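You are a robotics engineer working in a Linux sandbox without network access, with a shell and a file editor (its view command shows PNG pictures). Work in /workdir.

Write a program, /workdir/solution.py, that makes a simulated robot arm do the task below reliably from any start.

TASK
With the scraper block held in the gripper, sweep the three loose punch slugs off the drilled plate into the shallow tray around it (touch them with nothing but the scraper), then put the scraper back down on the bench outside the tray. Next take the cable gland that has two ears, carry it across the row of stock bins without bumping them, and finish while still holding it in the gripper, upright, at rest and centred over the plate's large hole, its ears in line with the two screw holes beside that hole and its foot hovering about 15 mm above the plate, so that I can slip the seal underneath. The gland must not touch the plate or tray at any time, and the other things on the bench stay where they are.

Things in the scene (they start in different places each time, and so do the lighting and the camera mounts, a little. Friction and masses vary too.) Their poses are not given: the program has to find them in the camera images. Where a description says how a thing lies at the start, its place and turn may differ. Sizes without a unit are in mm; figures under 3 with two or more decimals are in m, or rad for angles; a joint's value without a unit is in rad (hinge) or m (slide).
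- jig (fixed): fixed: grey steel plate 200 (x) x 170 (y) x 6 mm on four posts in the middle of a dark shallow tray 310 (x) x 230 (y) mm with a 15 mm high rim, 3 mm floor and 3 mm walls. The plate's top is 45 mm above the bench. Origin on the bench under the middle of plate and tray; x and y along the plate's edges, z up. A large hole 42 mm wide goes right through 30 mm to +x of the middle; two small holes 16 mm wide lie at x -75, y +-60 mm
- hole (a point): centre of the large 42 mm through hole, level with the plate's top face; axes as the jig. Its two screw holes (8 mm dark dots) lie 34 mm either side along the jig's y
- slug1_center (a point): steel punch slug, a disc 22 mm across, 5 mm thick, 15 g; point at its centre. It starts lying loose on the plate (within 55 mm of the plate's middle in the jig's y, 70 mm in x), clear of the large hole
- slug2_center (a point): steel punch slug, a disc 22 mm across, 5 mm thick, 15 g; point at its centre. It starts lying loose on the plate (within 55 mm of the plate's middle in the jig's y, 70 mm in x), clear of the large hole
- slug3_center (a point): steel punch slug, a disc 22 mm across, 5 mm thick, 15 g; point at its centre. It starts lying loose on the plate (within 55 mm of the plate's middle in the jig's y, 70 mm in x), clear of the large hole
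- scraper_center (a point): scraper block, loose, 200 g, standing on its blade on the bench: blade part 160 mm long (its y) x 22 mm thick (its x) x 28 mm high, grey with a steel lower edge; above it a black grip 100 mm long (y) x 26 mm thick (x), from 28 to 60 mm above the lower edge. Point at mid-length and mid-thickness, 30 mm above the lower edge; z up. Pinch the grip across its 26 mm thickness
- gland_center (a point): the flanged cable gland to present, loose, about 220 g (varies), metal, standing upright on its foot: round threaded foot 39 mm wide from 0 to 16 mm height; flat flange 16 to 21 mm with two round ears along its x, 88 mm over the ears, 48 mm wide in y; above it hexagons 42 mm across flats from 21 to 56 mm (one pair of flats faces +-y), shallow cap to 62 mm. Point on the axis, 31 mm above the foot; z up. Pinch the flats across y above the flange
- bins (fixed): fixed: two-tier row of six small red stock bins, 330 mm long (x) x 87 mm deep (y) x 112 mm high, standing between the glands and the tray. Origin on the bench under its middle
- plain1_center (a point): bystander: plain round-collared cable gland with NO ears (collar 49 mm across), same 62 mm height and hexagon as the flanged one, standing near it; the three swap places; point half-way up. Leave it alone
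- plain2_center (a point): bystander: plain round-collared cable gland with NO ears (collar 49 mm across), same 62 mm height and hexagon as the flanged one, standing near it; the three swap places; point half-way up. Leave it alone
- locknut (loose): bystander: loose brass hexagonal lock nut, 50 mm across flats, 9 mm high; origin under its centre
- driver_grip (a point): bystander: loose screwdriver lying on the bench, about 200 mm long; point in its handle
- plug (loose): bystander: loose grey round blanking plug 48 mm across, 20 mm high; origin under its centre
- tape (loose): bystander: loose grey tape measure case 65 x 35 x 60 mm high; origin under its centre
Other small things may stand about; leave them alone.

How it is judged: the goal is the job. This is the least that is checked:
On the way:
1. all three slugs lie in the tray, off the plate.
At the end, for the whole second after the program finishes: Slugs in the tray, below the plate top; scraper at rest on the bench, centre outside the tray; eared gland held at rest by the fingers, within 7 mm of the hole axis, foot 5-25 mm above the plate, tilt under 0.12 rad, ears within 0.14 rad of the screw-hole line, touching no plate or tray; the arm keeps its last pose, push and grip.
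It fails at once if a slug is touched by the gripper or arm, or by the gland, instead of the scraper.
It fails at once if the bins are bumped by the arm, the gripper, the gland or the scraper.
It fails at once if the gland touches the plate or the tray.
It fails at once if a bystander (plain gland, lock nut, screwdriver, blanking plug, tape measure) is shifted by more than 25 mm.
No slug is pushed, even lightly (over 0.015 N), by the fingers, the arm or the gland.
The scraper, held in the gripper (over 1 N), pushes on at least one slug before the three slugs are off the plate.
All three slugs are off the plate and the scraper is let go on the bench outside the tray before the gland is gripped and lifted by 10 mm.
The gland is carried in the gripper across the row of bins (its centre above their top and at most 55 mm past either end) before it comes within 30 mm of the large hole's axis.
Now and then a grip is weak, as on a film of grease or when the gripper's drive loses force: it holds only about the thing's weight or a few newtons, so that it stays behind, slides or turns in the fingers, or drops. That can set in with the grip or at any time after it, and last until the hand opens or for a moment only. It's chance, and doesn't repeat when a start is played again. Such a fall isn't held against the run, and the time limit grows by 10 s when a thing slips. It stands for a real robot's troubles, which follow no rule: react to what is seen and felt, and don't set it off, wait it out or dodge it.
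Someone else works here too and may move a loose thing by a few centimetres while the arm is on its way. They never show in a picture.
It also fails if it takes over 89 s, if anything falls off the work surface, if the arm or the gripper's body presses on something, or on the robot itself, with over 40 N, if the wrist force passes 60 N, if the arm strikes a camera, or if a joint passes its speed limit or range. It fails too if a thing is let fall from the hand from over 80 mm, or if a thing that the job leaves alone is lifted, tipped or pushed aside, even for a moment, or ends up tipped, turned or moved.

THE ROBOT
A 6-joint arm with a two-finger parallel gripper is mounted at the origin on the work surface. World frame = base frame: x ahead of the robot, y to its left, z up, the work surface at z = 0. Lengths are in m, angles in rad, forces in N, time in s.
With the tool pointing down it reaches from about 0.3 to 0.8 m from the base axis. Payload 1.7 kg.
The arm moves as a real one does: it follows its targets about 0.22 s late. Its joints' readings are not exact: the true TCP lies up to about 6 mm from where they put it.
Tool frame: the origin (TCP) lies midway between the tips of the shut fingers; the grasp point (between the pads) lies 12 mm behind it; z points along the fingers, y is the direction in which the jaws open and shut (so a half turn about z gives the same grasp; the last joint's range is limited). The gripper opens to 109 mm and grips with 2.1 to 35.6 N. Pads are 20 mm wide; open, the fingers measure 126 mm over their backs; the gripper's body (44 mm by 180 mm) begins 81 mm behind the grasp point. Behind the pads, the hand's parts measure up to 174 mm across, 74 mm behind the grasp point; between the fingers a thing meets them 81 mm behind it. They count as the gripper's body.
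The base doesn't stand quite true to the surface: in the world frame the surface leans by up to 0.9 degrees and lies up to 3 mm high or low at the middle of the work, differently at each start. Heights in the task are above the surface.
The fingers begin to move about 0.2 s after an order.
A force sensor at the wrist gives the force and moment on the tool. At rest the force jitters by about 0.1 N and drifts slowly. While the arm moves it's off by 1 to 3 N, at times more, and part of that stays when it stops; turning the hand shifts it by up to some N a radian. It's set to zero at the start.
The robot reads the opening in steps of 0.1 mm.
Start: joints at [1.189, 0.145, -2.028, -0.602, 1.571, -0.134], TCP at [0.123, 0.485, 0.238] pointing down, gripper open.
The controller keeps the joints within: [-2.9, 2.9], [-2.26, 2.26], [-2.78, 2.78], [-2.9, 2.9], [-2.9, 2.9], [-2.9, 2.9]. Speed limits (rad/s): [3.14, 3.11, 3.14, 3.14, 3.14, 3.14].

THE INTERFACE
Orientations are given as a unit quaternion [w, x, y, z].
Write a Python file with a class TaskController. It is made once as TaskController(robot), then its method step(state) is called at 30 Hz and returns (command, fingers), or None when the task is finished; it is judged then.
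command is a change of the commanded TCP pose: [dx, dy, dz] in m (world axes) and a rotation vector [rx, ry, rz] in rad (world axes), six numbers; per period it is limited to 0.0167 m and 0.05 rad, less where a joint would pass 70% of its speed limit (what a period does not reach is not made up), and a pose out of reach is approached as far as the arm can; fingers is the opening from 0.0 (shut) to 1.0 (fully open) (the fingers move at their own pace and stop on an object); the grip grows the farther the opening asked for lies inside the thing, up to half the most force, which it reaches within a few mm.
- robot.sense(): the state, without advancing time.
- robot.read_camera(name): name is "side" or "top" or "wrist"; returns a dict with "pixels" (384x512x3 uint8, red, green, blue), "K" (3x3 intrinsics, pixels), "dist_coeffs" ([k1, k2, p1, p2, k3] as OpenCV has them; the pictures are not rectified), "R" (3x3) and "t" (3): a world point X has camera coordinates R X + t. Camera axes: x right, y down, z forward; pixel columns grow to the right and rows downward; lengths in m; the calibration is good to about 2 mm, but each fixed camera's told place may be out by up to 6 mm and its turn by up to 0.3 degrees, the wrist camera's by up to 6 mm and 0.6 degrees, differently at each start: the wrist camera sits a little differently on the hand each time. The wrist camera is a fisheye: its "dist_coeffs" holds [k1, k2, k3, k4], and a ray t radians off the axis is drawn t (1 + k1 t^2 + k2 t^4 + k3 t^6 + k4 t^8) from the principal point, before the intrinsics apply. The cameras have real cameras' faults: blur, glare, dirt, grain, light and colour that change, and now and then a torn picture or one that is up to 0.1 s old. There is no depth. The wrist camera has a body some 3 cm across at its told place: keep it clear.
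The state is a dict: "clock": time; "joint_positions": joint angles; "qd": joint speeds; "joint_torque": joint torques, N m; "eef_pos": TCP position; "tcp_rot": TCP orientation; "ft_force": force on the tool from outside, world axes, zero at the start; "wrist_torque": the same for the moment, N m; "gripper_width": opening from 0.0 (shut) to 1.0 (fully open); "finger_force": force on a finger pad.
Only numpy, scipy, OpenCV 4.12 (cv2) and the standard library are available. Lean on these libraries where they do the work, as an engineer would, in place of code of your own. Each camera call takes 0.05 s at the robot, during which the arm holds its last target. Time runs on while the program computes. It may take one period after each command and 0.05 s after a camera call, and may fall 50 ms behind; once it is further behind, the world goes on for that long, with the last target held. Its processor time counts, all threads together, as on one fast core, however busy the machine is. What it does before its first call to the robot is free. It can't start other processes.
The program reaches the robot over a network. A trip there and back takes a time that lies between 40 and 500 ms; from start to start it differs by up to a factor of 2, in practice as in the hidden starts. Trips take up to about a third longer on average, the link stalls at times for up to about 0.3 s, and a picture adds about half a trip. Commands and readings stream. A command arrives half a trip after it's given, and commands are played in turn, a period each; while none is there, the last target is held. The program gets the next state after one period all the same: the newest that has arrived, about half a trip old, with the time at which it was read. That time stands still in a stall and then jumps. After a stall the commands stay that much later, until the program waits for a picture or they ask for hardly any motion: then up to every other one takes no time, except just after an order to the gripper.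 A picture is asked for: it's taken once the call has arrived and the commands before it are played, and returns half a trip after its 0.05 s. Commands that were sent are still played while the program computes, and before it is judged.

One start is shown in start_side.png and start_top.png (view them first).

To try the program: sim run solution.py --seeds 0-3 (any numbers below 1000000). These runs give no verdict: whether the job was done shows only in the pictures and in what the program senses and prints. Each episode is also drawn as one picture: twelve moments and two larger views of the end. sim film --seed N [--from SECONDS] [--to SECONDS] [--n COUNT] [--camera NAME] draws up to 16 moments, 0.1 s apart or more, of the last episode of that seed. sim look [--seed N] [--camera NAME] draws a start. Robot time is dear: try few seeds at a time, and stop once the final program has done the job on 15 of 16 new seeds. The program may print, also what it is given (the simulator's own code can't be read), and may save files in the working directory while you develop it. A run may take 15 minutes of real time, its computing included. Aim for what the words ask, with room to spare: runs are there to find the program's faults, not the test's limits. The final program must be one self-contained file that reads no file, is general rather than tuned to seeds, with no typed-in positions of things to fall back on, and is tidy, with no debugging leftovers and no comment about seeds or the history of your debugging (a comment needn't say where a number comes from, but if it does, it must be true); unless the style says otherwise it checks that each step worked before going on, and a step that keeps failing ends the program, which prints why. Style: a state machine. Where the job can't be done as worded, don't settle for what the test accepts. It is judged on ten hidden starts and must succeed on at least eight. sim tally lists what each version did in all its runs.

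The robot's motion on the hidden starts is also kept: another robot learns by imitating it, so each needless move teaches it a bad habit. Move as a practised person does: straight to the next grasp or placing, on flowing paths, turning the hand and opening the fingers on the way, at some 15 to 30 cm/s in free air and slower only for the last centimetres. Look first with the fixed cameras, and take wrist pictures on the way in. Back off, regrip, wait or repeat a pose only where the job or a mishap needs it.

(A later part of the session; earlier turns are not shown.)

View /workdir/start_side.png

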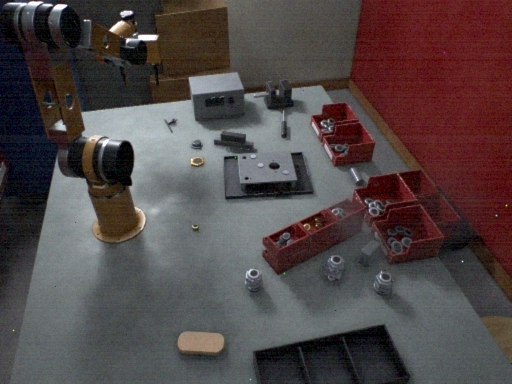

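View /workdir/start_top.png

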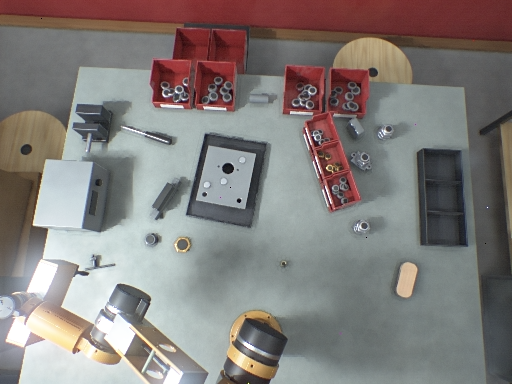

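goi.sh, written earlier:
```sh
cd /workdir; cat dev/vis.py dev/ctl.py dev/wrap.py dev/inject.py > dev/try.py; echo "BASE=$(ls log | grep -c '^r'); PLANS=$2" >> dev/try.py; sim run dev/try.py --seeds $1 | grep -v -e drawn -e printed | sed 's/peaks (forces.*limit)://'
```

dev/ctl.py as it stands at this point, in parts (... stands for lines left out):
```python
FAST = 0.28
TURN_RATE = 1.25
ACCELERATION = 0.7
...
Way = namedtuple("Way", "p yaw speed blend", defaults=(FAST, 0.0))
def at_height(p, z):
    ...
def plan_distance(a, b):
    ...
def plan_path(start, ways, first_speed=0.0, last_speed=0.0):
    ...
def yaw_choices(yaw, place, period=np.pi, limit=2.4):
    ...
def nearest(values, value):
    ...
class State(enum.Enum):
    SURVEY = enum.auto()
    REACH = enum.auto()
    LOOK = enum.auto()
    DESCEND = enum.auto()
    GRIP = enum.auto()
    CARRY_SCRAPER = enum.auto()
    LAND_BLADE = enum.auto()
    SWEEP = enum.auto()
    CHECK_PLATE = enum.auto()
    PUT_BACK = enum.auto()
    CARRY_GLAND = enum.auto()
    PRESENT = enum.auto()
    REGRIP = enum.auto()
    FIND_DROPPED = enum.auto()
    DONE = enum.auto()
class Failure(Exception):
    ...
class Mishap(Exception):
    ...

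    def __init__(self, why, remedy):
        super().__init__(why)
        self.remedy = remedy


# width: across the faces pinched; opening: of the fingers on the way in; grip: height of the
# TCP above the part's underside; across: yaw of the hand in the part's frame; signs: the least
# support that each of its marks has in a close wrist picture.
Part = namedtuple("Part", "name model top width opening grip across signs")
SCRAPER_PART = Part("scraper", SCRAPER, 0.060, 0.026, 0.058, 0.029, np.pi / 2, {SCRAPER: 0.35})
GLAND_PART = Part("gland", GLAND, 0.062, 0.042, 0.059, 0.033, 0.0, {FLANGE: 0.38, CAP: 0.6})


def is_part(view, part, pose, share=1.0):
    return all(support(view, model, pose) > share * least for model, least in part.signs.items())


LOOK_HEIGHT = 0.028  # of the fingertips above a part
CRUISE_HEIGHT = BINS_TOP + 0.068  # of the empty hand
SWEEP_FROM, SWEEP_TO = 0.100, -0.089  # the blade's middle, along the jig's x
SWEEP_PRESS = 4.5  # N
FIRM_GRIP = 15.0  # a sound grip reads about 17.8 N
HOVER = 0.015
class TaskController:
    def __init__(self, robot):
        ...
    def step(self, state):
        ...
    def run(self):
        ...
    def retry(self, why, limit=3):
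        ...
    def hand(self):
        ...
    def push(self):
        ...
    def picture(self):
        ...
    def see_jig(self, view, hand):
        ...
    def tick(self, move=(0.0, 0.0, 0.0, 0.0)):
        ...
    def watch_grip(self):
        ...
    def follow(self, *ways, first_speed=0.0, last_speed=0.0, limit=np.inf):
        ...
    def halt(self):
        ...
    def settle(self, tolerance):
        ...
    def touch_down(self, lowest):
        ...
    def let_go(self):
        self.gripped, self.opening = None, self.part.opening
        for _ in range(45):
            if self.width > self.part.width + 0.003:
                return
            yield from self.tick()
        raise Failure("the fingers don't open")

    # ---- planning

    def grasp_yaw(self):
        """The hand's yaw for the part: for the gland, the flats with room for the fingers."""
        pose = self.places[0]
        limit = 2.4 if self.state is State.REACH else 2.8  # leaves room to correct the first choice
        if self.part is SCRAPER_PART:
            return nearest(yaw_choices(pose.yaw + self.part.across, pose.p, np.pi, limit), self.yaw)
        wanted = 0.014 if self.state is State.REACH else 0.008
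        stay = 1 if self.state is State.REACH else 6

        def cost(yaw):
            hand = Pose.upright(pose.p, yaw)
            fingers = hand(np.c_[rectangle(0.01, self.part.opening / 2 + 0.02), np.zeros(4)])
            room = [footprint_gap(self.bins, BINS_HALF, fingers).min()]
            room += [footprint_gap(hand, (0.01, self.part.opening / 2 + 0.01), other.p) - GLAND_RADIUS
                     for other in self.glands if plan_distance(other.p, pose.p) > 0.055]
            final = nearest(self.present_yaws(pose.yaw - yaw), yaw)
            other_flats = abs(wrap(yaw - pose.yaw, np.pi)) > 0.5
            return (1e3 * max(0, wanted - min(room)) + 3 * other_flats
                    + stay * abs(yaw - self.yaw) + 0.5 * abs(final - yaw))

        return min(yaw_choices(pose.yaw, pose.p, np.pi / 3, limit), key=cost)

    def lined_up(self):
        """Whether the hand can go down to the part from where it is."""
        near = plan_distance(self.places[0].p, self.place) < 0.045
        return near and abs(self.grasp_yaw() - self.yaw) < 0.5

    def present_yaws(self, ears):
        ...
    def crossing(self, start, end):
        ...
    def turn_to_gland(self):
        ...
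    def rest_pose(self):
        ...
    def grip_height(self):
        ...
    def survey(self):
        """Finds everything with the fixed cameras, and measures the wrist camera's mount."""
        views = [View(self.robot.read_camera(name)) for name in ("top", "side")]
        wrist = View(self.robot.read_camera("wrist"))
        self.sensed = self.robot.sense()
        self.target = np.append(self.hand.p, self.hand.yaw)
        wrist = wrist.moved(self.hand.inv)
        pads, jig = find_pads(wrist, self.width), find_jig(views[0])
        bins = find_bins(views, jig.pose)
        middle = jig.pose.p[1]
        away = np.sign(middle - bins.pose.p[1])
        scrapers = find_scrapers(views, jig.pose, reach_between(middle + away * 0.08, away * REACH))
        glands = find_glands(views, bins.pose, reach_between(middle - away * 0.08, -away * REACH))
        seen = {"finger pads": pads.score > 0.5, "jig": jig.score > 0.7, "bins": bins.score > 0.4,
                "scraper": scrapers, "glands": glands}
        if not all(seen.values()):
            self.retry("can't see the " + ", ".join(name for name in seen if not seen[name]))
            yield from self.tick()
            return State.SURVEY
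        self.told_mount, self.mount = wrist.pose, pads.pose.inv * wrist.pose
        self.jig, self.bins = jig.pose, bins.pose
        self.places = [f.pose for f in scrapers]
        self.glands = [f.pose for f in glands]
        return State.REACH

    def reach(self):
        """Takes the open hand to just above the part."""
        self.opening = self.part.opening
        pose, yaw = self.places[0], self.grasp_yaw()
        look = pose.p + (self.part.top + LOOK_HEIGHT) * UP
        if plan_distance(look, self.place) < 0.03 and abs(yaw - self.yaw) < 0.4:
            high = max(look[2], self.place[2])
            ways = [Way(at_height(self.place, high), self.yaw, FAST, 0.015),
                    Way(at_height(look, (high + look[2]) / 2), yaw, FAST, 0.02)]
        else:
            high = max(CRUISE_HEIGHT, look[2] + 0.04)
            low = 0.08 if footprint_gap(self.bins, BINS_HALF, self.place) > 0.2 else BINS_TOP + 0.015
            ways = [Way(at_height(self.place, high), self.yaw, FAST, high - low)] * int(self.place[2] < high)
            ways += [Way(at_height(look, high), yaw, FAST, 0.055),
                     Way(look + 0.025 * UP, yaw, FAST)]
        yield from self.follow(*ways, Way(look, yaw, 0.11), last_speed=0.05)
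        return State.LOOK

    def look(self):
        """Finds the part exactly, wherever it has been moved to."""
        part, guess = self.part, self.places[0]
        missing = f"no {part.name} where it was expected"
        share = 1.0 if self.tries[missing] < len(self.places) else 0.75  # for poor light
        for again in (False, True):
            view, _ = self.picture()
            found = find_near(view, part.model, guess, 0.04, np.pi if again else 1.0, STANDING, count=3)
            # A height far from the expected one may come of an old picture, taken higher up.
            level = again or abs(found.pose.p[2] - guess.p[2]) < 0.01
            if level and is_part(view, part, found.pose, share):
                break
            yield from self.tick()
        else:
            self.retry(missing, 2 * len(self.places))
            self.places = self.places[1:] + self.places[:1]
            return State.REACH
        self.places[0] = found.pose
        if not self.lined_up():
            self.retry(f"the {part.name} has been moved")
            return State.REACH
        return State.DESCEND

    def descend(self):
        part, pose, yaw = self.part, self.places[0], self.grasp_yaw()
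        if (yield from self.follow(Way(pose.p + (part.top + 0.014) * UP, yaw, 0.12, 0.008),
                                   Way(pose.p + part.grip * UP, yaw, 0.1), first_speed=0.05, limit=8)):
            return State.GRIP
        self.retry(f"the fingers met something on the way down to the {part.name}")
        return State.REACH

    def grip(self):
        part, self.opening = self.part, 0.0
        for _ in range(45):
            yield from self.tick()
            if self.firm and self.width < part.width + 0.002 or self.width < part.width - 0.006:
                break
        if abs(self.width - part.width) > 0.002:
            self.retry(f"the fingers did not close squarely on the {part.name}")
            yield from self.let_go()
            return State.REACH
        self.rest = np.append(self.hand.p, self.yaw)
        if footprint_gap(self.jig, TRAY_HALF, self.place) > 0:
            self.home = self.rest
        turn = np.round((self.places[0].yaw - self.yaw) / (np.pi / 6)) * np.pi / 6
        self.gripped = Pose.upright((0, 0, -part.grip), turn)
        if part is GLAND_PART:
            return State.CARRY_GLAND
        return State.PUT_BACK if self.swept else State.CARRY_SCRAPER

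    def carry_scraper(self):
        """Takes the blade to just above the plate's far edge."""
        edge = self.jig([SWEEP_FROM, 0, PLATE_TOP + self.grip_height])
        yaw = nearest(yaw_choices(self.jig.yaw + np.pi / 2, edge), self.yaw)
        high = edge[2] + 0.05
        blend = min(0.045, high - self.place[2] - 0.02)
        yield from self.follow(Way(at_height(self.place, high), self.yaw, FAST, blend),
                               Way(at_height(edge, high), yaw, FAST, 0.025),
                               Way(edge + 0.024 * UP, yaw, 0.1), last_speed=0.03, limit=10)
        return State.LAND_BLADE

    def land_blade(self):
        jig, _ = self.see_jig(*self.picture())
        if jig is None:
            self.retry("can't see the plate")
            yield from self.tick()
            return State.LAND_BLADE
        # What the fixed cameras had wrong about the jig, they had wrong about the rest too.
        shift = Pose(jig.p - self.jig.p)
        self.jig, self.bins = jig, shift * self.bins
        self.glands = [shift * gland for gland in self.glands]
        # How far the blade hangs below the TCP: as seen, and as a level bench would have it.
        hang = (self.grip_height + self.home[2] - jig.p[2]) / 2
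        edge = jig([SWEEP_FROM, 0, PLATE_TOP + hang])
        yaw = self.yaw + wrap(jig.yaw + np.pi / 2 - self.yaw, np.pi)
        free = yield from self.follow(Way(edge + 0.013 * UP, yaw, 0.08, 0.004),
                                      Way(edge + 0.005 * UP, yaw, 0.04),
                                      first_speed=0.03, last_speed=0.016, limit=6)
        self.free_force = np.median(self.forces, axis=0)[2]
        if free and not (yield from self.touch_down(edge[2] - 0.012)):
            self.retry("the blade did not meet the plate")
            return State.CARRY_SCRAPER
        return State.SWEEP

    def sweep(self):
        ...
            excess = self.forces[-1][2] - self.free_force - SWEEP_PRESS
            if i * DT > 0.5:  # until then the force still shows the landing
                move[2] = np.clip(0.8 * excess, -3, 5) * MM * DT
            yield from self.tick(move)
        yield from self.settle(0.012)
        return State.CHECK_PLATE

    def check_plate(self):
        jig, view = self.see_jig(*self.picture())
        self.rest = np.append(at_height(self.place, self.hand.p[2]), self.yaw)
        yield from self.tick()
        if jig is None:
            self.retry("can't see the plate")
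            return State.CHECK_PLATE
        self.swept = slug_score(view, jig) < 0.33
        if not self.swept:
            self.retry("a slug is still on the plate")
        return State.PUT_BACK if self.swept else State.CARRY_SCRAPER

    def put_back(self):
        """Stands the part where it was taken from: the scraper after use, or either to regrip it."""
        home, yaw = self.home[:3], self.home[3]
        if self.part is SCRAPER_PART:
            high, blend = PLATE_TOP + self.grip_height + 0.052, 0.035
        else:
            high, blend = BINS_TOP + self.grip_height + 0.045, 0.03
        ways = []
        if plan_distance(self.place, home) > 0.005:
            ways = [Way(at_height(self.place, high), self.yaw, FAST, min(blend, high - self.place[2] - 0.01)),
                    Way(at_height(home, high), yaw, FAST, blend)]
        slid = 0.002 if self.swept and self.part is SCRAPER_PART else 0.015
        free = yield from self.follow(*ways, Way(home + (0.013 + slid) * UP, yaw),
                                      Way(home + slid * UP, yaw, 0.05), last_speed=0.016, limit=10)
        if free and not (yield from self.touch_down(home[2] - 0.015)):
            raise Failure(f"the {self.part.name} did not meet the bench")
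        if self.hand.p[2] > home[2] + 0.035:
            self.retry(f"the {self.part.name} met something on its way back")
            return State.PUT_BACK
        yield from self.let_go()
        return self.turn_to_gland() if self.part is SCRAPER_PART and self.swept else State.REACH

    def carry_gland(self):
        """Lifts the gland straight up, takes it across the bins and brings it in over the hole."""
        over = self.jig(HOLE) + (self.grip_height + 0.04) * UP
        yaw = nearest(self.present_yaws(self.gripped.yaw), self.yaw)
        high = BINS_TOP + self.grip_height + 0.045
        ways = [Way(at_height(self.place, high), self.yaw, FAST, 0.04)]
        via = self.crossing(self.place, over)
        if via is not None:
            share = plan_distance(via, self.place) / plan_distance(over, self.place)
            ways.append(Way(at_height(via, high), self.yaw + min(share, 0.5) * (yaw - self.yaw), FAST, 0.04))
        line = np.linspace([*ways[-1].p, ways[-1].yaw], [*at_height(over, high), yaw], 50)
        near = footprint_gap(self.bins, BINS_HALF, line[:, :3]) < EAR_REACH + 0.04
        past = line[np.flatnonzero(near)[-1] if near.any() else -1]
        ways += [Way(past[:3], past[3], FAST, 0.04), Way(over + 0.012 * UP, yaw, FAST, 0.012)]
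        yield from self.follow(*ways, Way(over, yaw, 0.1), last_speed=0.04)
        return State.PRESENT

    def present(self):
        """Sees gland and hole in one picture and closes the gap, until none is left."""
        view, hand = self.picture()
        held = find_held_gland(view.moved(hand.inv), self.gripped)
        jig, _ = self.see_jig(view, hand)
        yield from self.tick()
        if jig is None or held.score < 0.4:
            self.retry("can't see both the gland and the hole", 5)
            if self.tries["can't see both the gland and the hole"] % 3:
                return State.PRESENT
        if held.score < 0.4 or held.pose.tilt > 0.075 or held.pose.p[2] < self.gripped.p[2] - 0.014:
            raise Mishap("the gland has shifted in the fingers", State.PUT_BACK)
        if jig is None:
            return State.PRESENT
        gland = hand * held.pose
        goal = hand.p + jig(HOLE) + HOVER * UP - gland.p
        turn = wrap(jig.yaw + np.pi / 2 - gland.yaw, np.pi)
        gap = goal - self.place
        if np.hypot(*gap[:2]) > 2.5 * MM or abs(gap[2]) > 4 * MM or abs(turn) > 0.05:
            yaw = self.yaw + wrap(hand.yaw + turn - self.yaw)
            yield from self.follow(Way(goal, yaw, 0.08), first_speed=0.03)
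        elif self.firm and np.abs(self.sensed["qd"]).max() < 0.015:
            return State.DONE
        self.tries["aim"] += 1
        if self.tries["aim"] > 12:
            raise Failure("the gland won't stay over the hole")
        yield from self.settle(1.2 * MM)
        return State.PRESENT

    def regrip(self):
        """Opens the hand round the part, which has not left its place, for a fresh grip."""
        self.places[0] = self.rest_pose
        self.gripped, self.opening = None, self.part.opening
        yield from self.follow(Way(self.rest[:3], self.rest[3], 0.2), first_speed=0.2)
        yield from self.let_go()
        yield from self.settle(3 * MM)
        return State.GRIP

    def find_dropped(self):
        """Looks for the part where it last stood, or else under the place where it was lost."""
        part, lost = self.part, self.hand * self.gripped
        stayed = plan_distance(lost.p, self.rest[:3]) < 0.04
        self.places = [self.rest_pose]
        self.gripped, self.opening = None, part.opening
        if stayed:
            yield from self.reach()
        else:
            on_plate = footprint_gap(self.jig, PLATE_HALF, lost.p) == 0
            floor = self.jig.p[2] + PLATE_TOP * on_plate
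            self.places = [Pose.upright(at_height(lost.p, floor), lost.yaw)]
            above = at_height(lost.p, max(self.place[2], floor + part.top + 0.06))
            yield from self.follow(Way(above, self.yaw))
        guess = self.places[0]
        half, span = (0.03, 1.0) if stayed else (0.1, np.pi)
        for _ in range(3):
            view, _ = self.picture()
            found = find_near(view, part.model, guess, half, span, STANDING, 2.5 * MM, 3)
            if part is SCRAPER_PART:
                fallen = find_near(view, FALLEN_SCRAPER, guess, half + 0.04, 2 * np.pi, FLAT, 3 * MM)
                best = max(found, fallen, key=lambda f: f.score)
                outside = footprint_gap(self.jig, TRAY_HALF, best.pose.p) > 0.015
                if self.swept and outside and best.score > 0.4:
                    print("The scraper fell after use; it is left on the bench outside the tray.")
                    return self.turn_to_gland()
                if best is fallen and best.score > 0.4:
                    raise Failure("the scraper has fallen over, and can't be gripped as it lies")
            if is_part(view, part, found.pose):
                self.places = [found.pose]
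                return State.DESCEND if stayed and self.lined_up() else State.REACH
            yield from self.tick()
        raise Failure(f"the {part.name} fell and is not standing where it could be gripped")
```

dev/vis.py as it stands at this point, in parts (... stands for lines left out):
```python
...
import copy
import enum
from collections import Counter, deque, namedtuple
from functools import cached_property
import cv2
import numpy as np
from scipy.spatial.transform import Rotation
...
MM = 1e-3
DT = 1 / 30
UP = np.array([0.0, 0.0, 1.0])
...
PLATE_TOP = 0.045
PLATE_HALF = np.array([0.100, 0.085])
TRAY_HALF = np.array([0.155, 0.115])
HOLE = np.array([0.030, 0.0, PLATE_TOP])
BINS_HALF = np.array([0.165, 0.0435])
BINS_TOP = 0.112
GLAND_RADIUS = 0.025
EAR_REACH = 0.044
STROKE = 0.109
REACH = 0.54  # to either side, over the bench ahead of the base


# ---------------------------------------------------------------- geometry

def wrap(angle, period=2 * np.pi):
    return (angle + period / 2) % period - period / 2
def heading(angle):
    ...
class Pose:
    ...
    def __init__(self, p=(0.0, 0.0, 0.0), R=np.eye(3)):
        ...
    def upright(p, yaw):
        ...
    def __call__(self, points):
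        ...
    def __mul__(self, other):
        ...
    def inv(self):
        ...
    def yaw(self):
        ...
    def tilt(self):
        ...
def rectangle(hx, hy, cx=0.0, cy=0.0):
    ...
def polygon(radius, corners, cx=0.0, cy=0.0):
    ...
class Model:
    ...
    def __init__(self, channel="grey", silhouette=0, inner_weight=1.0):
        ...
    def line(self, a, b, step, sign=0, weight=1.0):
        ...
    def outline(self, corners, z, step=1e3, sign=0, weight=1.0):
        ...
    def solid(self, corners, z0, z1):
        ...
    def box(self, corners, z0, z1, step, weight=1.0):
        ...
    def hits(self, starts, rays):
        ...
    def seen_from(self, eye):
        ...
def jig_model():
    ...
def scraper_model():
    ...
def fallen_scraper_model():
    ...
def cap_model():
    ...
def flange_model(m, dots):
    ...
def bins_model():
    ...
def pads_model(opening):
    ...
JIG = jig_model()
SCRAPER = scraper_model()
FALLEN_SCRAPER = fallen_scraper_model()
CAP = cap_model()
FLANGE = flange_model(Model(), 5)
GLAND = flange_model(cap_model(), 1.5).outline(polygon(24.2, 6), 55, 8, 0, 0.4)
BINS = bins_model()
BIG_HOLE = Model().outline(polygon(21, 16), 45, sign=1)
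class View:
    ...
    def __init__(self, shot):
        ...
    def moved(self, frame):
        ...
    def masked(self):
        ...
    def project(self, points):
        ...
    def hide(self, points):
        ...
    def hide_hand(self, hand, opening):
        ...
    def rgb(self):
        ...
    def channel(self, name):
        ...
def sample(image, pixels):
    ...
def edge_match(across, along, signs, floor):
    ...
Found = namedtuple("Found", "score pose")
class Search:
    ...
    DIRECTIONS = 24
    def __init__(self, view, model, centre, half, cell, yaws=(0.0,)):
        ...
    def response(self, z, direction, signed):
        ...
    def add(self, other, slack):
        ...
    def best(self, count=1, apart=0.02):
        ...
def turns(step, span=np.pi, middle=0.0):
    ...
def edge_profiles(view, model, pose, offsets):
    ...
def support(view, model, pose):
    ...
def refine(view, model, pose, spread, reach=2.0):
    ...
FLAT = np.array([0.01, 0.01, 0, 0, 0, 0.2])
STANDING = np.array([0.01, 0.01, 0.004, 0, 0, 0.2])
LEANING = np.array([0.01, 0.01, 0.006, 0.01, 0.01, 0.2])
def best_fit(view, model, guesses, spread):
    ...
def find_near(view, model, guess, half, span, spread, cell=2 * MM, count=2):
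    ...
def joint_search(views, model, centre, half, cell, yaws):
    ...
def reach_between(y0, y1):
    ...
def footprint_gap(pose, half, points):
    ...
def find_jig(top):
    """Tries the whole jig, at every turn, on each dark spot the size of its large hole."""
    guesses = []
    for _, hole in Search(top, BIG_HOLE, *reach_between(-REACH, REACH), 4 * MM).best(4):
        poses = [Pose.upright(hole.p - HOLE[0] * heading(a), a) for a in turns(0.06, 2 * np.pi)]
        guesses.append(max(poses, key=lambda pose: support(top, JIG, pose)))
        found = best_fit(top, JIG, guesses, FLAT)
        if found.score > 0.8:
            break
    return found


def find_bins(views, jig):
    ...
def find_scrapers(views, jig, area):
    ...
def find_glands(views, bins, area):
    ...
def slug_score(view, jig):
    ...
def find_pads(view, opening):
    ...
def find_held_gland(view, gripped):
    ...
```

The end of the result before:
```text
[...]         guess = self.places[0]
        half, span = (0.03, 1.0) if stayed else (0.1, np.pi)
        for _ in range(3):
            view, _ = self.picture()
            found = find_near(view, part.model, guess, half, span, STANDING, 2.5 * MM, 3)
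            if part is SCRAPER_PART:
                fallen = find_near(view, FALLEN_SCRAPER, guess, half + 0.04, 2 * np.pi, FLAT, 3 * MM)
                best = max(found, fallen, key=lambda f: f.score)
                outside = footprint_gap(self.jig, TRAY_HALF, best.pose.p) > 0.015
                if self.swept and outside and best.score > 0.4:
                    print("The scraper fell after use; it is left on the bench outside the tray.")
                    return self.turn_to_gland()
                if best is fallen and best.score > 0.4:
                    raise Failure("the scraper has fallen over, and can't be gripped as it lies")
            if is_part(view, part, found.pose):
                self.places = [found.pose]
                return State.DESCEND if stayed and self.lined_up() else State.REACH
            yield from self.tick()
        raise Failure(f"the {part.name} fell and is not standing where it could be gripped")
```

```bash
cd /workdir/dev; python3 - <<'E'
s=open('ctl.py').read()
def R(a,b):
    global s
    assert s.count(a)>=1,a
    s=s.replace(a,b)
def B(a,b,new):
    global s
    i=s.index(a); j=s.index(b,i); s=s[:i]+new+s[j:]
R("- 0.13\n","- 0.13  # the hand's yaw with that joint at zero\n")
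R("away * REACH)","away * REACH_ASIDE)")
B("        scrapers = find_scrapers","        if not all(seen",'''        free_side, far_side = (reach_between(middle + way * 0.08, way * REACH_ASIDE)
                               for way in (away, -away))
        scrapers = find_scrapers(views, jig.pose, free_side)
        glands = find_glands(views, bins.pose, far_side)
        seen = {"finger pads": pads.score > 0.4, "jig": jig.score > 0.7, "bins": bins.score > 0.4,
                "scraper": scrapers, "glands": glands}
''')
R("if self.width > self.part.width + 0.003:","if self.width > self.part.width + 0.003 and self.sensed[\"finger_force\"] < 0.5:")
B("        limit = 2.4 if","        def cost",'''        # The first choice leaves margins, so that it can stand once the part is seen up close.
        limit, wanted, stay = (2.4, 0.014, 1) if self.state is State.REACH else (2.75, 0.008, 6)
        if self.part is SCRAPER_PART:
            return nearest(yaw_choices(pose.yaw + np.pi / 2, pose.p, np.pi, limit), self.yaw)
        half = self.part.opening / 2

''')
R("rectangle(0.01, self.part.opening / 2 + 0.02)","rectangle(0.01, half + 0.02)"); R("(0.01, self.part.opening / 2 + 0.01)","(0.01, half + 0.01)")
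R('''across: yaw of the hand in the part's frame; signs: the least
# support that each of its marks has in a close wrist picture.''','''marks: models that tell it from other things, each with the
# least support it has in a close wrist picture.''')
R("grip across signs","grip marks"); R("0.029, np.pi / 2, {","0.029, {"); R("0.033, 0.0, {","0.033, {"); R("part.signs","part.marks")
R("self.place) < 0.045","self.place) < 0.06")
R('''            ways = [Way(at_height(self.place, high), self.yaw, FAST, high - low)] * int(self.place[2] < high)
            ways += [Way(at_height(look, high), yaw, FAST, 0.055),
                     Way(look + 0.025 * UP, yaw, FAST)]
''','''            ways = [Way(at_height(look, high), yaw, FAST, 0.055), Way(look + 0.025 * UP, yaw)]
            if self.place[2] < high:
                ways.insert(0, self.rise(high, high - low))
''')
R('''            ways = [Way(at_height(self.place, high), self.yaw, FAST, 0.015),
                    Way(at_height(look, (high + look[2]) / 2), yaw, FAST, 0.02)]''','''            ways = [self.rise(high, 0.015), Way(at_height(look, (high + look[2]) / 2), yaw, FAST, 0.02)]''')
R("Way(at_height(self.place, high), self.yaw, FAST, blend),\n","self.rise(high, blend),\n")
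R("Way(at_height(self.place, high), self.yaw, FAST, min(blend, high - self.place[2] - 0.01)),","self.rise(high, min(blend, high - self.place[2] - 0.01)),")
R("ways = [Way(at_height(self.place, high), self.yaw, FAST, 0.04)]","ways = [self.rise(high, 0.04)]")
R('''    def grasp_yaw''','''    def rise(self, z, blend):
        return Way(at_height(self.place, z), self.yaw, FAST, blend)

    def grasp_yaw''')
R('''            share = plan_distance(via, self.place) / plan_distance(over, self.place)
            ways.append(Way(at_height(via, high), self.yaw + min(share, 0.5) * (yaw - self.yaw), FAST, 0.04))''','''            share = min(0.5, plan_distance(via, self.place) / plan_distance(over, self.place))
            ways.append(Way(at_height(via, high), self.yaw + share * (yaw - self.yaw), FAST, 0.04))''')
R('''            found = find_near(view, part.model, guess, 0.04, np.pi if again else 1.0, STANDING, count=3)''','''            span = np.pi if again else 1.0
            found = find_near(view, part.model, guess, 0.055, span, STANDING, count=3)''')
B("    def descend","        if abs(self.width - part.width)",'''    def descend(self):
        """Lines the hand up above the part and lowers the fingers round it."""
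        part, pose, yaw = self.part, self.places[0], self.grasp_yaw()
        ways = Way(pose.p + (part.top + 0.014) * UP, yaw, 0.12, 0.008), Way(pose.p + part.grip * UP, yaw, 0.1)
        if (yield from self.follow(*ways, first_speed=0.05, limit=8)):
            return State.GRIP
        self.retry(f"the fingers met something on the way down to the {part.name}")
        return State.REACH

    def grip(self):
        """Closes the fingers, and checks by their opening that the part is between them."""
        part, self.opening, touching = self.part, 0.0, 0
        for _ in range(45):
            yield from self.tick()
            touching += self.sensed["finger_force"] > 1
            closed = self.firm and self.width < part.width + 0.002
            if closed or touching > 9 or self.width < part.width - 0.006:
                break
'''.replace("0.008), Way(pose.p + part.grip * UP, yaw, 0.1)","0.008),\n                Way(pose.p + part.grip * UP, yaw, 0.1)]").replace("ways = Way","ways = [Way"))
R('''        turn = np.round(''','''        # The pads turn the part square to themselves, and its faces lie at multiples of 30 degrees.
        turn = np.round(''')
R('''    def land_blade(self):
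''','''    def land_blade(self):
        """Measures the plate from close by and sets the blade down on its edge."""
''')
R('''    def check_plate(self):
''','''    def check_plate(self):
        """Looks back over the plate for a slug that was left."""
''')
R('''        slid = 0.002 if''','''        # A part that is brought back for its weak grip may have slid down in the fingers.
        slid = 0.002 if''')
B('    def present(self)','    def regrip','''    def present(self):
        """Sees gland and hole in one picture and closes the gap, until none is left."""
        self.tries["aim"] += 1
        if self.tries["aim"] > 15:
            raise Failure("the gland won't stay over the hole")
        for _ in range(3):
            view, hand = self.picture()
            moving = np.abs(self.sensed["qd"]).max() > 0.015
            held = find_held_gland(view.moved(hand.inv), self.gripped)
            jig, _ = self.see_jig(view, hand)
            if jig is not None and held.score > 0.4:
                break
            yield from self.tick()
        if jig is None:
            raise Failure("can't see the plate")
        if held.score <= 0.4 or held.pose.tilt > 0.075 or held.pose.p[2] < self.gripped.p[2] - 0.014:
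            raise Mishap("the gland has shifted in the fingers", State.PUT_BACK)
        gland, hole = hand * held.pose, jig(HOLE)
        if moving:  # an old picture, taken higher up, would put the plate too low
            hole[2] = max(hole[2], self.jig(HOLE)[2])
        goal = hand.p + hole + HOVER * UP - gland.p
        turn = wrap(jig.yaw + np.pi / 2 - gland.yaw, np.pi)
        gap = goal - self.place
        if np.hypot(*gap[:2]) > 2.5 * MM or abs(gap[2]) > 4 * MM or abs(turn) > 0.05:
            yaw = self.yaw + wrap(hand.yaw + turn - self.yaw)
            yield from self.follow(Way(goal, yaw, 0.08), first_speed=0.03)
        elif self.firm and not moving:
            return State.DONE
        yield from self.settle(1.2 * MM)
        yield from self.tick()
        return State.PRESENT

''')
B("                best = max(found, fallen","            if is_part(view, part, found.pose):","""                lying = fallen.score > max(found.score + 0.15, 0.5)
                score, pose = fallen if lying else found
                if self.swept and score > 0.4 and footprint_gap(self.jig, TRAY_HALF, pose.p) > 0.015:
                    print("The scraper fell after use; it is left on the bench outside the tray.")
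                    return self.turn_to_gland()
                if lying:
                    raise Failure("the scraper has fallen over, and can't be gripped as it lies")
""")
open('ctl.py','w').write(s)
s=open('vis.py').read()
R("REACH = 0.54  # to either side, over the bench ahead of the base","REACH_ASIDE = 0.54  # how far to either side of the base things are looked for"); R("(-REACH, REACH)","(-REACH_ASIDE, REACH_ASIDE)")
open('vis.py','w').write(s)
E
cat vis.py | sed -n '1,420p'; sh goi.sh 32-34 "[[('CARRY_SCRAPER',0,'open',.33),('PUT_BACK',0,'open',.33),('CARRY_GLAND',0,'open',.33)],[('PUT_BACK',0,'open',.33),('CARRY_GLAND',0,'open',.33),('PRESENT',.4,'weak',0)],[('PUT_BACK',1.2,'open',.33)]]"
```

```text
"""Sweep the slugs off the plate with the scraper, then present the eared gland over the hole.

Things are found by fitting edge models of them to the pictures: roughly with the fixed
cameras, exactly with the wrist camera, whose mount is measured from the finger pads it sees.
TaskController is a state machine; each state is a generator that yields one command per
period and returns the next state.
"""
import copy
import enum
from collections import Counter, deque, namedtuple
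from functools import cached_property

import cv2
import numpy as np
from scipy.spatial.transform import Rotation

cv2.setNumThreads(1)

MM = 1e-3
DT = 1 / 30
UP = np.array([0.0, 0.0, 1.0])

# Sizes of the things and of the hand, in m.
PLATE_TOP = 0.045
PLATE_HALF = np.array([0.100, 0.085])
TRAY_HALF = np.array([0.155, 0.115])
HOLE = np.array([0.030, 0.0, PLATE_TOP])
BINS_HALF = np.array([0.165, 0.0435])
BINS_TOP = 0.112
GLAND_RADIUS = 0.025
EAR_REACH = 0.044
STROKE = 0.109
REACH_ASIDE = 0.54  # how far to either side of the base things are looked for


# ---------------------------------------------------------------- geometry

def wrap(angle, period=2 * np.pi):
    return (angle + period / 2) % period - period / 2


def heading(angle):
    return np.array([np.cos(angle), np.sin(angle), 0.0])


class Pose:
    """A rigid transform; calling it maps points."""

    def __init__(self, p=(0.0, 0.0, 0.0), R=np.eye(3)):
        self.p, self.R = np.array(p, float), R

    @staticmethod
    def upright(p, yaw):
        c, s = np.cos(yaw), np.sin(yaw)
        return Pose(p, np.array([[c, -s, 0], [s, c, 0], [0, 0, 1.0]]))

    def __call__(self, points):
        return np.asarray(points) @ self.R.T + self.p

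    def __mul__(self, other):
        return Pose(self(other.p), self.R @ other.R)

    @property
    def inv(self):
        return Pose(-self.R.T @ self.p, self.R.T)

    @property
    def yaw(self):
        return np.arctan2(self.R[1, 0], self.R[0, 0])

    @property
    def tilt(self):
        return np.arccos(min(1.0, abs(self.R[2, 2])))


# ---------------------------------------------------------------- edge models (sizes in mm)

def rectangle(hx, hy, cx=0.0, cy=0.0):
    return np.array([[hx, -hy], [hx, hy], [-hx, hy], [-hx, -hy]], float) + [cx, cy]


def polygon(radius, corners, cx=0.0, cy=0.0):
    a = np.arange(corners) * 2 * np.pi / corners
    return radius * np.c_[np.cos(a), np.sin(a)] + [cx, cy]


class Model:
    """Points on a thing's edges, with the solids that can hide them.

    An edge's sign is +1 where the picture is brighter outside the outline than inside it,
    -1 where it is darker, and 0 where it can be either.
    """

    def __init__(self, channel="grey", silhouette=0, inner_weight=1.0):
        self.channel, self.silhouette, self.inner_weight = channel, silhouette, inner_weight
        self.edges = np.zeros((0, 8))
        self.solids = []

    points = property(lambda self: self.edges[:, :3])
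    weights = property(lambda self: self.edges[:, 7])

    def line(self, a, b, step, sign=0, weight=1.0):
        a, b = np.array(a, float), np.array(b, float)
        length = np.linalg.norm(b - a)
        n = max(1, round(length / step))
        rows = [[*(a + (b - a) * (i + 0.5) / n) * MM, *(b - a) / length, sign, weight]
                for i in range(n)]
        self.edges = np.vstack([self.edges, rows])
        return self

    def outline(self, corners, z, step=1e3, sign=0, weight=1.0):
        for a, b in zip(corners, np.roll(corners, -1, 0)):
            self.line([*a, z], [*b, z], step, sign, weight)
        return self

    def solid(self, corners, z0, z1):
        along = np.roll(corners, -1, 0) - corners
        normals = along[:, ::-1] * [1, -1] / np.linalg.norm(along, axis=1)[:, None]
        offsets = np.r_[(normals * corners).sum(1), z1, -z0] - 0.3
        self.solids.append((np.vstack([np.c_[normals, 0 * normals[:, 0]], UP, -UP]), offsets * MM))
        return self

    def box(self, corners, z0, z1, step, weight=1.0):
        self.solid(corners, z0, z1).outline(corners, z1, step, 0, weight)
        self.outline(corners, z0, step, 0, weight / 2)
        for corner in corners:
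            self.line([*corner, z0], [*corner, z1], step, 0, weight / 2)
        return self

    def hits(self, starts, rays):
        """Which of the segments from starts to starts + rays pass through a solid."""
        hit = np.zeros(len(starts), bool)
        for normals, offsets in self.solids:
            rate = rays @ normals.T + 1e-12
            reach = (offsets - starts @ normals.T) / rate
            hit |= np.where(rate < 0, reach, 0).max(1) < np.where(rate > 0, reach, 1).min(1)
        return hit

    def seen_from(self, eye):
        """The edges visible from eye (in the model's frame), the silhouette's signs filled in."""
        edges = self.edges[~self.hits(self.points, eye - self.points)]
        if self.silhouette:
            rays = edges[:, :3] - eye
            aside = np.cross(rays, edges[:, 3:6])
            aside *= 1.5 * MM / (np.linalg.norm(aside, axis=1)[:, None] + 1e-12)
            outer, inner = (self.hits(eye + 0 * rays, 2 * (rays + k * aside)) for k in (1, -1))
            edges[:, 6] = self.silhouette * (inner * 1.0 - outer)
            edges[edges[:, 6] == 0, 7] *= self.inner_weight
        return edges


def jig_model():
    m = Model().solid(rectangle(100, 85), 39, 45).outline(rectangle(100, 85), 45, 12, -1)
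    m.outline(rectangle(155, 115), 15, 30, 1, 0.5).outline(polygon(21, 20, 30), 45, sign=1)
    for side in (-1, 1):
        m.outline(polygon(8.3, 8, -75, 60 * side), 45, sign=1)
        m.outline(polygon(4.4, 6, 30, 34 * side), 45, sign=1, weight=0.7)
    return m


def scraper_model():
    """Drawn just inside its bevels. The short edges count most: they tell it from other bars."""
    grip, blade = (12.3, 49.2), (10.4, 79.3)
    m = Model().solid(rectangle(*grip), 28, 59.4).solid(rectangle(*blade), 0, 28)
    for end in (-1, 1):
        for (x, y), z, weight in ((grip, 59.4, 3), (grip, 28, 1.5), (blade, 28, 1.5), (blade, 0, 1)):
            m.line([-x, y * end, z], [x, y * end, z], 5, 0, weight)
        for (x, y), z, weight in ((grip, 59.4, 1), (grip, 28, 0.5), (blade, 0, 0.5)):
            m.line([x * end, -y, z], [x * end, y, z], 8, 0, weight)
        for side in (-1, 1):
            (gx, gy), (bx, by) = np.multiply([grip, blade], [side, end])
            m.line([bx, gy, 28], [bx, by, 28], 6)
            m.line([bx, by, 0], [bx, by, 28], 7).line([gx, gy, 28], [gx, gy, 59.4], 7)
    return m


def fallen_scraper_model():
    """The scraper lying on its side, blade towards +x."""
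    m = Model().solid(rectangle(16, 49.4, -14), 0, 25).solid(rectangle(14, 79.4, 16), 0, 24)
    for x, y, z in ((-30, 49.4, 25), (30, 79.4, 24)):
        m.line([x, -y, z], [x, y, z], 8).line([x, -y, 0], [x, y, 0], 8, 0, 0.3)
        for end in (-1, 1):
            m.line([x, y * end, z], [2, y * end, z], 5, 0, 2)
    return m.line([2, -79.4, 24], [2, 79.4, 24], 8)


def cap_model():
    """The bright ring round a dark bore that tops every gland."""
    return (Model().outline(polygon(10.5, 16), 62, sign=1)
            .outline(polygon(15.2, 16), 62, sign=-1, weight=0.6))


def flange_model(m, dots):
    """Adds to m what only the eared gland has; dots is the weight of the holes in its ears."""
    m.solid(polygon(24.2, 6), 21, 56).solid(polygon(16, 8), 56, 62)
    for end in (-1, 1):
        m.outline(polygon(3.8, 8, 34 * end), 21, sign=1, weight=dots)
        arc = [[end * (34 + 10 * np.cos(a)), 10 * np.sin(a), 21] for a in np.linspace(-1.9, 1.9, 11)]
        for a, b in zip(arc, arc[1:]):
            m.line(a, b, 10)
        for side in (-1, 1):
            m.line([28.5 * end, 10 * side, 21], [28.5 * end, 23 * side, 21], 4)
            m.line([28.5 * end, 23 * side, 21], [12 * end, 23 * side, 21], 4)
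    return m


def bins_model():
    """The row's red outline; its open, lower front faces +y."""
    m = Model("red", silhouette=-1, inner_weight=0.0).box(rectangle(162, 42), 0, 30, 12)
    return m.box(rectangle(162, 42), 56, 86, 12).box(rectangle(162, 28, 0, -14), 0, 112, 12)


def pads_model(opening):
    """The outlines of the amber finger pads as the wrist camera sees them, in the hand frame."""
    m = Model("amber")
    for side in (-1, 1):
        face, back = side * opening / 2 / MM, side * (opening / 2 / MM + 3)
        ring = [[-9, face, 4], [9, face, 4], [9, back, 4], [9, back, 30.5],
                [-9, back, 30.5], [-9, face, 30.5]][::side]
        for a, b in zip(ring, ring[1:] + ring[:1]):
            m.line(a, b, 2, -1)
    return m


JIG = jig_model()
SCRAPER = scraper_model()
FALLEN_SCRAPER = fallen_scraper_model()
CAP = cap_model()
FLANGE = flange_model(Model(), 5)
GLAND = flange_model(cap_model(), 1.5).outline(polygon(24.2, 6), 55, 8, 0, 0.4)
BINS = bins_model()
BIG_HOLE = Model().outline(polygon(21, 16), 45, sign=1)


# ---------------------------------------------------------------- pictures

class View:
    """One picture and the pose of the camera that took it."""

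    def __init__(self, shot):
        self.pixels, self.K, self.dist = shot["pixels"], shot["K"], shot["dist_coeffs"]
        self.pose = Pose(shot["t"], shot["R"]).inv
        self.mask = np.ones(self.pixels.shape[:2], np.float32)
        self.channels = {}

    def moved(self, frame):
        """The same picture, with the world mapped by frame."""
        view = copy.copy(self)
        view.pose = frame * self.pose
        return view

    def masked(self):
        """A copy whose mask can be added to."""
        view = copy.copy(self)
        view.mask, view.channels = self.mask.copy(), {}
        return view

    def project(self, points):
        """Pixels of world points (cv2's projections also work out Jacobians, and are too slow)."""
        x, y, z = np.moveaxis((points - self.pose.p) @ self.pose.R, -1, 0)
        if len(self.dist) == 4:
            r = np.hypot(x, y) + 1e-9
            t = np.arctan2(r, z)
            scale = t * np.polyval([*self.dist[::-1], 1], t * t) / r
            u, v = x * scale, y * scale
        else:
            k1, k2, p1, p2, k3 = self.dist
            x, y = x / z, y / z
            r2 = np.minimum(x * x + y * y, 1.5)
            scale = 1 + r2 * (k1 + r2 * (k2 + r2 * k3))
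            u = x * scale + 2 * p1 * x * y + p2 * (r2 + 2 * x * x)
            v = y * scale + 2 * p2 * x * y + p1 * (r2 + 2 * y * y)
        return np.stack([self.K[0, 0] * u + self.K[0, 2], self.K[1, 1] * v + self.K[1, 2]], -1)

    def hide(self, points):
        """Masks the convex thing with these corners."""
        hull = cv2.convexHull(np.int32(self.project(points).round()))
        cv2.fillConvexPoly(self.mask, hull, 0)

    def hide_hand(self, hand, opening):
        """Masks the fingers and the gripper's body in a wrist picture."""
        for side in (-1, 1):
            rungs = [[[x, side * (opening / 2 + y * MM), z * MM] for x in (-0.01, 0.01) for y in ys]
                     for z, ys in ((2, (0, 10)), (30, (0, 10)), (52, (3, 16)), (85, (3, 20)))]
            for lower, upper in zip(rungs, rungs[1:]):
                self.hide(hand(lower + upper))
        edge = self.project(hand([[0.021, y, 0.09] for y in np.linspace(0.1, -0.1, 9)]))
        height, width = self.mask.shape
        below = [[width, edge[-1, 1]], [width, height], [0, height], [0, edge[0, 1]]]
        cv2.fillPoly(self.mask, [np.int32(np.vstack([edge, below]))], 0)

    @cached_property
    def rgb(self):
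        return cv2.split(cv2.GaussianBlur(self.pixels.astype(np.float32), (5, 5), 0.65))

    def channel(self, name):
        """A channel's image, its gradients, and the gradient that stands out from the grain."""
        if name not in self.channels:
            r, g, b = self.rgb
            total = r + g + b + 40
            if name == "grey":
                image, least = total / np.median(total[70:260:3, 110:400:3]), 0.01
            else:
                image, least = (r - (g if name == "red" else b)) / total, 0.015
            grad = cv2.merge([cv2.Scharr(image, -1, *d, scale=1 / 32) for d in ((1, 0), (0, 1))])
            grain = np.median(np.abs(grad[70:260:3, 110:400:3]))
            self.channels[name] = image, grad * self.mask[..., None], max(least, 4 * grain)
        return self.channels[name]


def sample(image, pixels):
    return cv2.remap(image, pixels.astype(np.float32), None, cv2.INTER_LINEAR)


def edge_match(across, along, signs, floor):
    """Near 1 for a clear edge of the expected direction and sign, 0 on average in clutter."""
    wanted = np.where(signs == 0, across * across - along * along, across * np.abs(across))
    return wanted / (across * across + along * along + floor * floor)


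Found = namedtuple("Found", "score pose")


class Search:
    """Scores a model standing at height z for a grid of places and turns, in one picture."""

    DIRECTIONS = 24

    def __init__(self, view, model, centre, half, cell, yaws=(0.0,)):
        self.centre, self.cell, self.yaws = np.array(centre, float), cell, np.array(yaws)
        self.half = np.ceil(np.broadcast_to(half, 2) / cell).astype(int)
        self.view, self.channel = view, model.channel
        self.margin = int(np.linalg.norm(model.points[:, :2], axis=1).max() / cell) + 2
        self.levels, self.responses = {}, {}
        nx, ny = 2 * self.half + 1
        self.scores = np.zeros((len(yaws), nx, ny), np.float32)
        for scores, yaw in zip(self.scores, yaws):
            pose = Pose.upright(centre, yaw)
            edges = model.seen_from(pose.inv(view.pose.p))
            edges = edges[(edges[:, 5] == 0) & (edges[:, 7] > 0)]
            cells = np.rint(edges[:, :3] @ pose.R[:2].T / cell).astype(int) + self.margin
            normal = np.arctan2(-edges[:, 3], edges[:, 4]) + yaw + np.pi * (edges[:, 6] < 0)
            bins = np.rint(normal / (2 * np.pi) * self.DIRECTIONS).astype(int)
            bins %= np.where(edges[:, 6] == 0, self.DIRECTIONS // 2, self.DIRECTIONS)
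            for (i, j), k, (z, sign, weight) in zip(cells.tolist(), bins.tolist(),
                                                    edges[:, [2, 6, 7]].round(4).tolist()):
                response = self.response(z, k, abs(sign))[i:i + nx, j:j + ny]
                cv2.scaleAdd(response, weight, scores, scores)
            scores /= edges[:, 7].sum()

    def response(self, z, direction, signed):
        """How well the picture, laid onto the plane at height z, shows edges of one direction."""
        if z not in self.levels:
            reach = self.half + self.margin
            grid = np.mgrid[-reach[0]:reach[0] + 1, -reach[1]:reach[1] + 1, :1][..., 0]
            pixels = self.view.project(np.moveaxis(grid, 0, -1) * self.cell + self.centre + z * UP)
            _, grad, floor = self.view.channel(self.channel)
            grad = sample(grad, pixels)
            size = cv2.magnitude(grad[..., 0], grad[..., 1])
            gx, gy = (np.einsum("ijk,ijk->ij", grad, d.astype(np.float32))
                      for d in np.gradient(pixels, axis=(0, 1)))
            scale = size / np.sqrt(size * size + np.float32(floor) ** 2) / (cv2.magnitude(gx, gy) + 1e-9)
            self.levels[z] = gx * scale, gy * scale
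        key = z, direction, signed
        if key not in self.responses:
            gx, gy = self.levels[z]
            c, s, _ = heading(2 * np.pi * direction / self.DIRECTIONS).tolist()
            across, along = c * gx + s * gy, c * gy - s * gx
            self.responses[key] = across * np.abs(across) if signed else across ** 2 - along ** 2
        return self.responses[key]

    def add(self, other, slack):
        """Adds the same search in another picture, whose places may be out by slack."""
        kernel = np.ones([2 * round(slack / self.cell) + 1] * 2, np.uint8)
        for scores, more in zip(self.scores, other.scores):
            scores += cv2.dilate(more, kernel)
        return self

    def best(self, count=1, apart=0.02):
        """The best (score, pose) pairs at separate places."""
        top, found = self.scores.max(0), []
        for _ in range(count):
            i, j = np.unravel_index(top.argmax(), top.shape)
            place = self.centre + self.cell * np.array([i - self.half[0], j - self.half[1], 0])
            yaw = self.yaws[self.scores[:, i, j].argmax()]
            found.append(Found(top[i, j], Pose.upright(place, yaw)))
            cv2.circle(top, (int(j), int(i)), round(apart / self.cell), -9, -1)
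        return found


def turns(step, span=np.pi, middle=0.0):
    return middle + np.arange(-span / 2, span / 2, step)


def edge_profiles(view, model, pose, offsets):
    """The gradients across and along the visible edges, at offsets (pixels) across them."""
    edges = model.seen_from(pose.inv(view.pose.p))
    points = pose(edges[:, :3])
    pixels = view.project(points)
    shown = sample(view.mask, pixels[None])[0] > 0.5
    edges, points, pixels = edges[shown], points[shown], pixels[shown]
    if not len(edges):
        return None
    slopes = (view.project(points[:, None] + np.eye(3) * 1e-5) - pixels[:, None]) / 1e-5
    tangents = np.einsum("nk,nkc->nc", edges[:, 3:6] @ pose.R.T, slopes)
    tangents /= np.linalg.norm(tangents, axis=1)[:, None] + 1e-9
    normals = tangents[:, ::-1] * [-1, 1]
    grad = sample(view.channel(model.channel)[1], pixels[:, None] + offsets[:, None] * normals[:, None])
    across = np.einsum("nkc,nc->nk", grad, normals) * np.where(edges[:, 6:7] < 0, -1, 1)
    along = np.einsum("nkc,nc->nk", grad, tangents)
    pull = np.einsum("nkc,nc->nk", slopes, normals)
    return edges, across, along, np.c_[pull, np.cross(points - pose.p, pull)]


def support(view, model, pose):
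    """How much of the model's edges the picture shows at this pose, up to 1."""
    profiles = edge_profiles(view, model, pose, np.array([-0.5, 0.0, 0.5]))
    if profiles is None:
        return 0.0
    edges, across, along, _ = profiles
seed 32: ran (36.78 s, 0.57 s of it while the program computed)
   {'wrist_N': 16.11, 'joint_speed': 0.35}
    log 32
    plan [('CARRY_SCRAPER', 0, 'open', 0.33), ('PUT_BACK', 0, 'open', 0.33), ('CARRY_GLAND', 0, 'open', 0.33)]
       inject open 4.88
    CARRY_SCRAPER: the scraper slipped out.
       slug 0.15
       inject open 14.59
    PUT_BACK: the scraper slipped out.
       inject open 27.11
    CARRY_GLAND: the grip on the gland is weak.
    PUT_BACK: the gland slipped out.
    Done: the gland is held over the hole.
    s-2 s-1 j-1 j-3 s50 g-2 g-1 h-33 j-3 h-33 j-1
seed 33: ran (44.38 s, 0.49 s of it while the program computed)
   {'wrist_N': 25.0, 'joint_speed': 0.49}; upsets: ['scraper was moved 18 mm at 2.6 s']
    log 33
    plan [('PUT_BACK', 0, 'open', 0.33), ('CARRY_GLAND', 0, 'open', 0.33), ('PRESENT', 0.4, 'weak', 0)]
       slug 0.18
       inject open 10.35
    PUT_BACK: the scraper slipped out.
       inject open 23.04
    CARRY_GLAND: the gland slipped out.
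       inject weak 29.93
    PRESENT: the grip on the gland is weak.
    Done: the gland is held over the hole.
    s-4 j-1 j-8 s41 g1 g0 h-34 j-6 g-1 h-33 j-6 h-34 j-6
seed 34: ran (23.62 s, 0.55 s of it while the program computed)
   {'wrist_N': 11.8, 'joint_speed': 0.34}
    log 34
    plan [('PUT_BACK', 1.2, 'open', 0.33)]
       slug 0.21
       inject open 11.15
    PUT_BACK: the scraper slipped out.
    The scraper fell after use; it is left on the bench outside the tray.
    Done: the gland is held over the hole.
    s8 j-6 j-6 s-6 g-6 h-34 j-4 h-36 j-5
3 run
```

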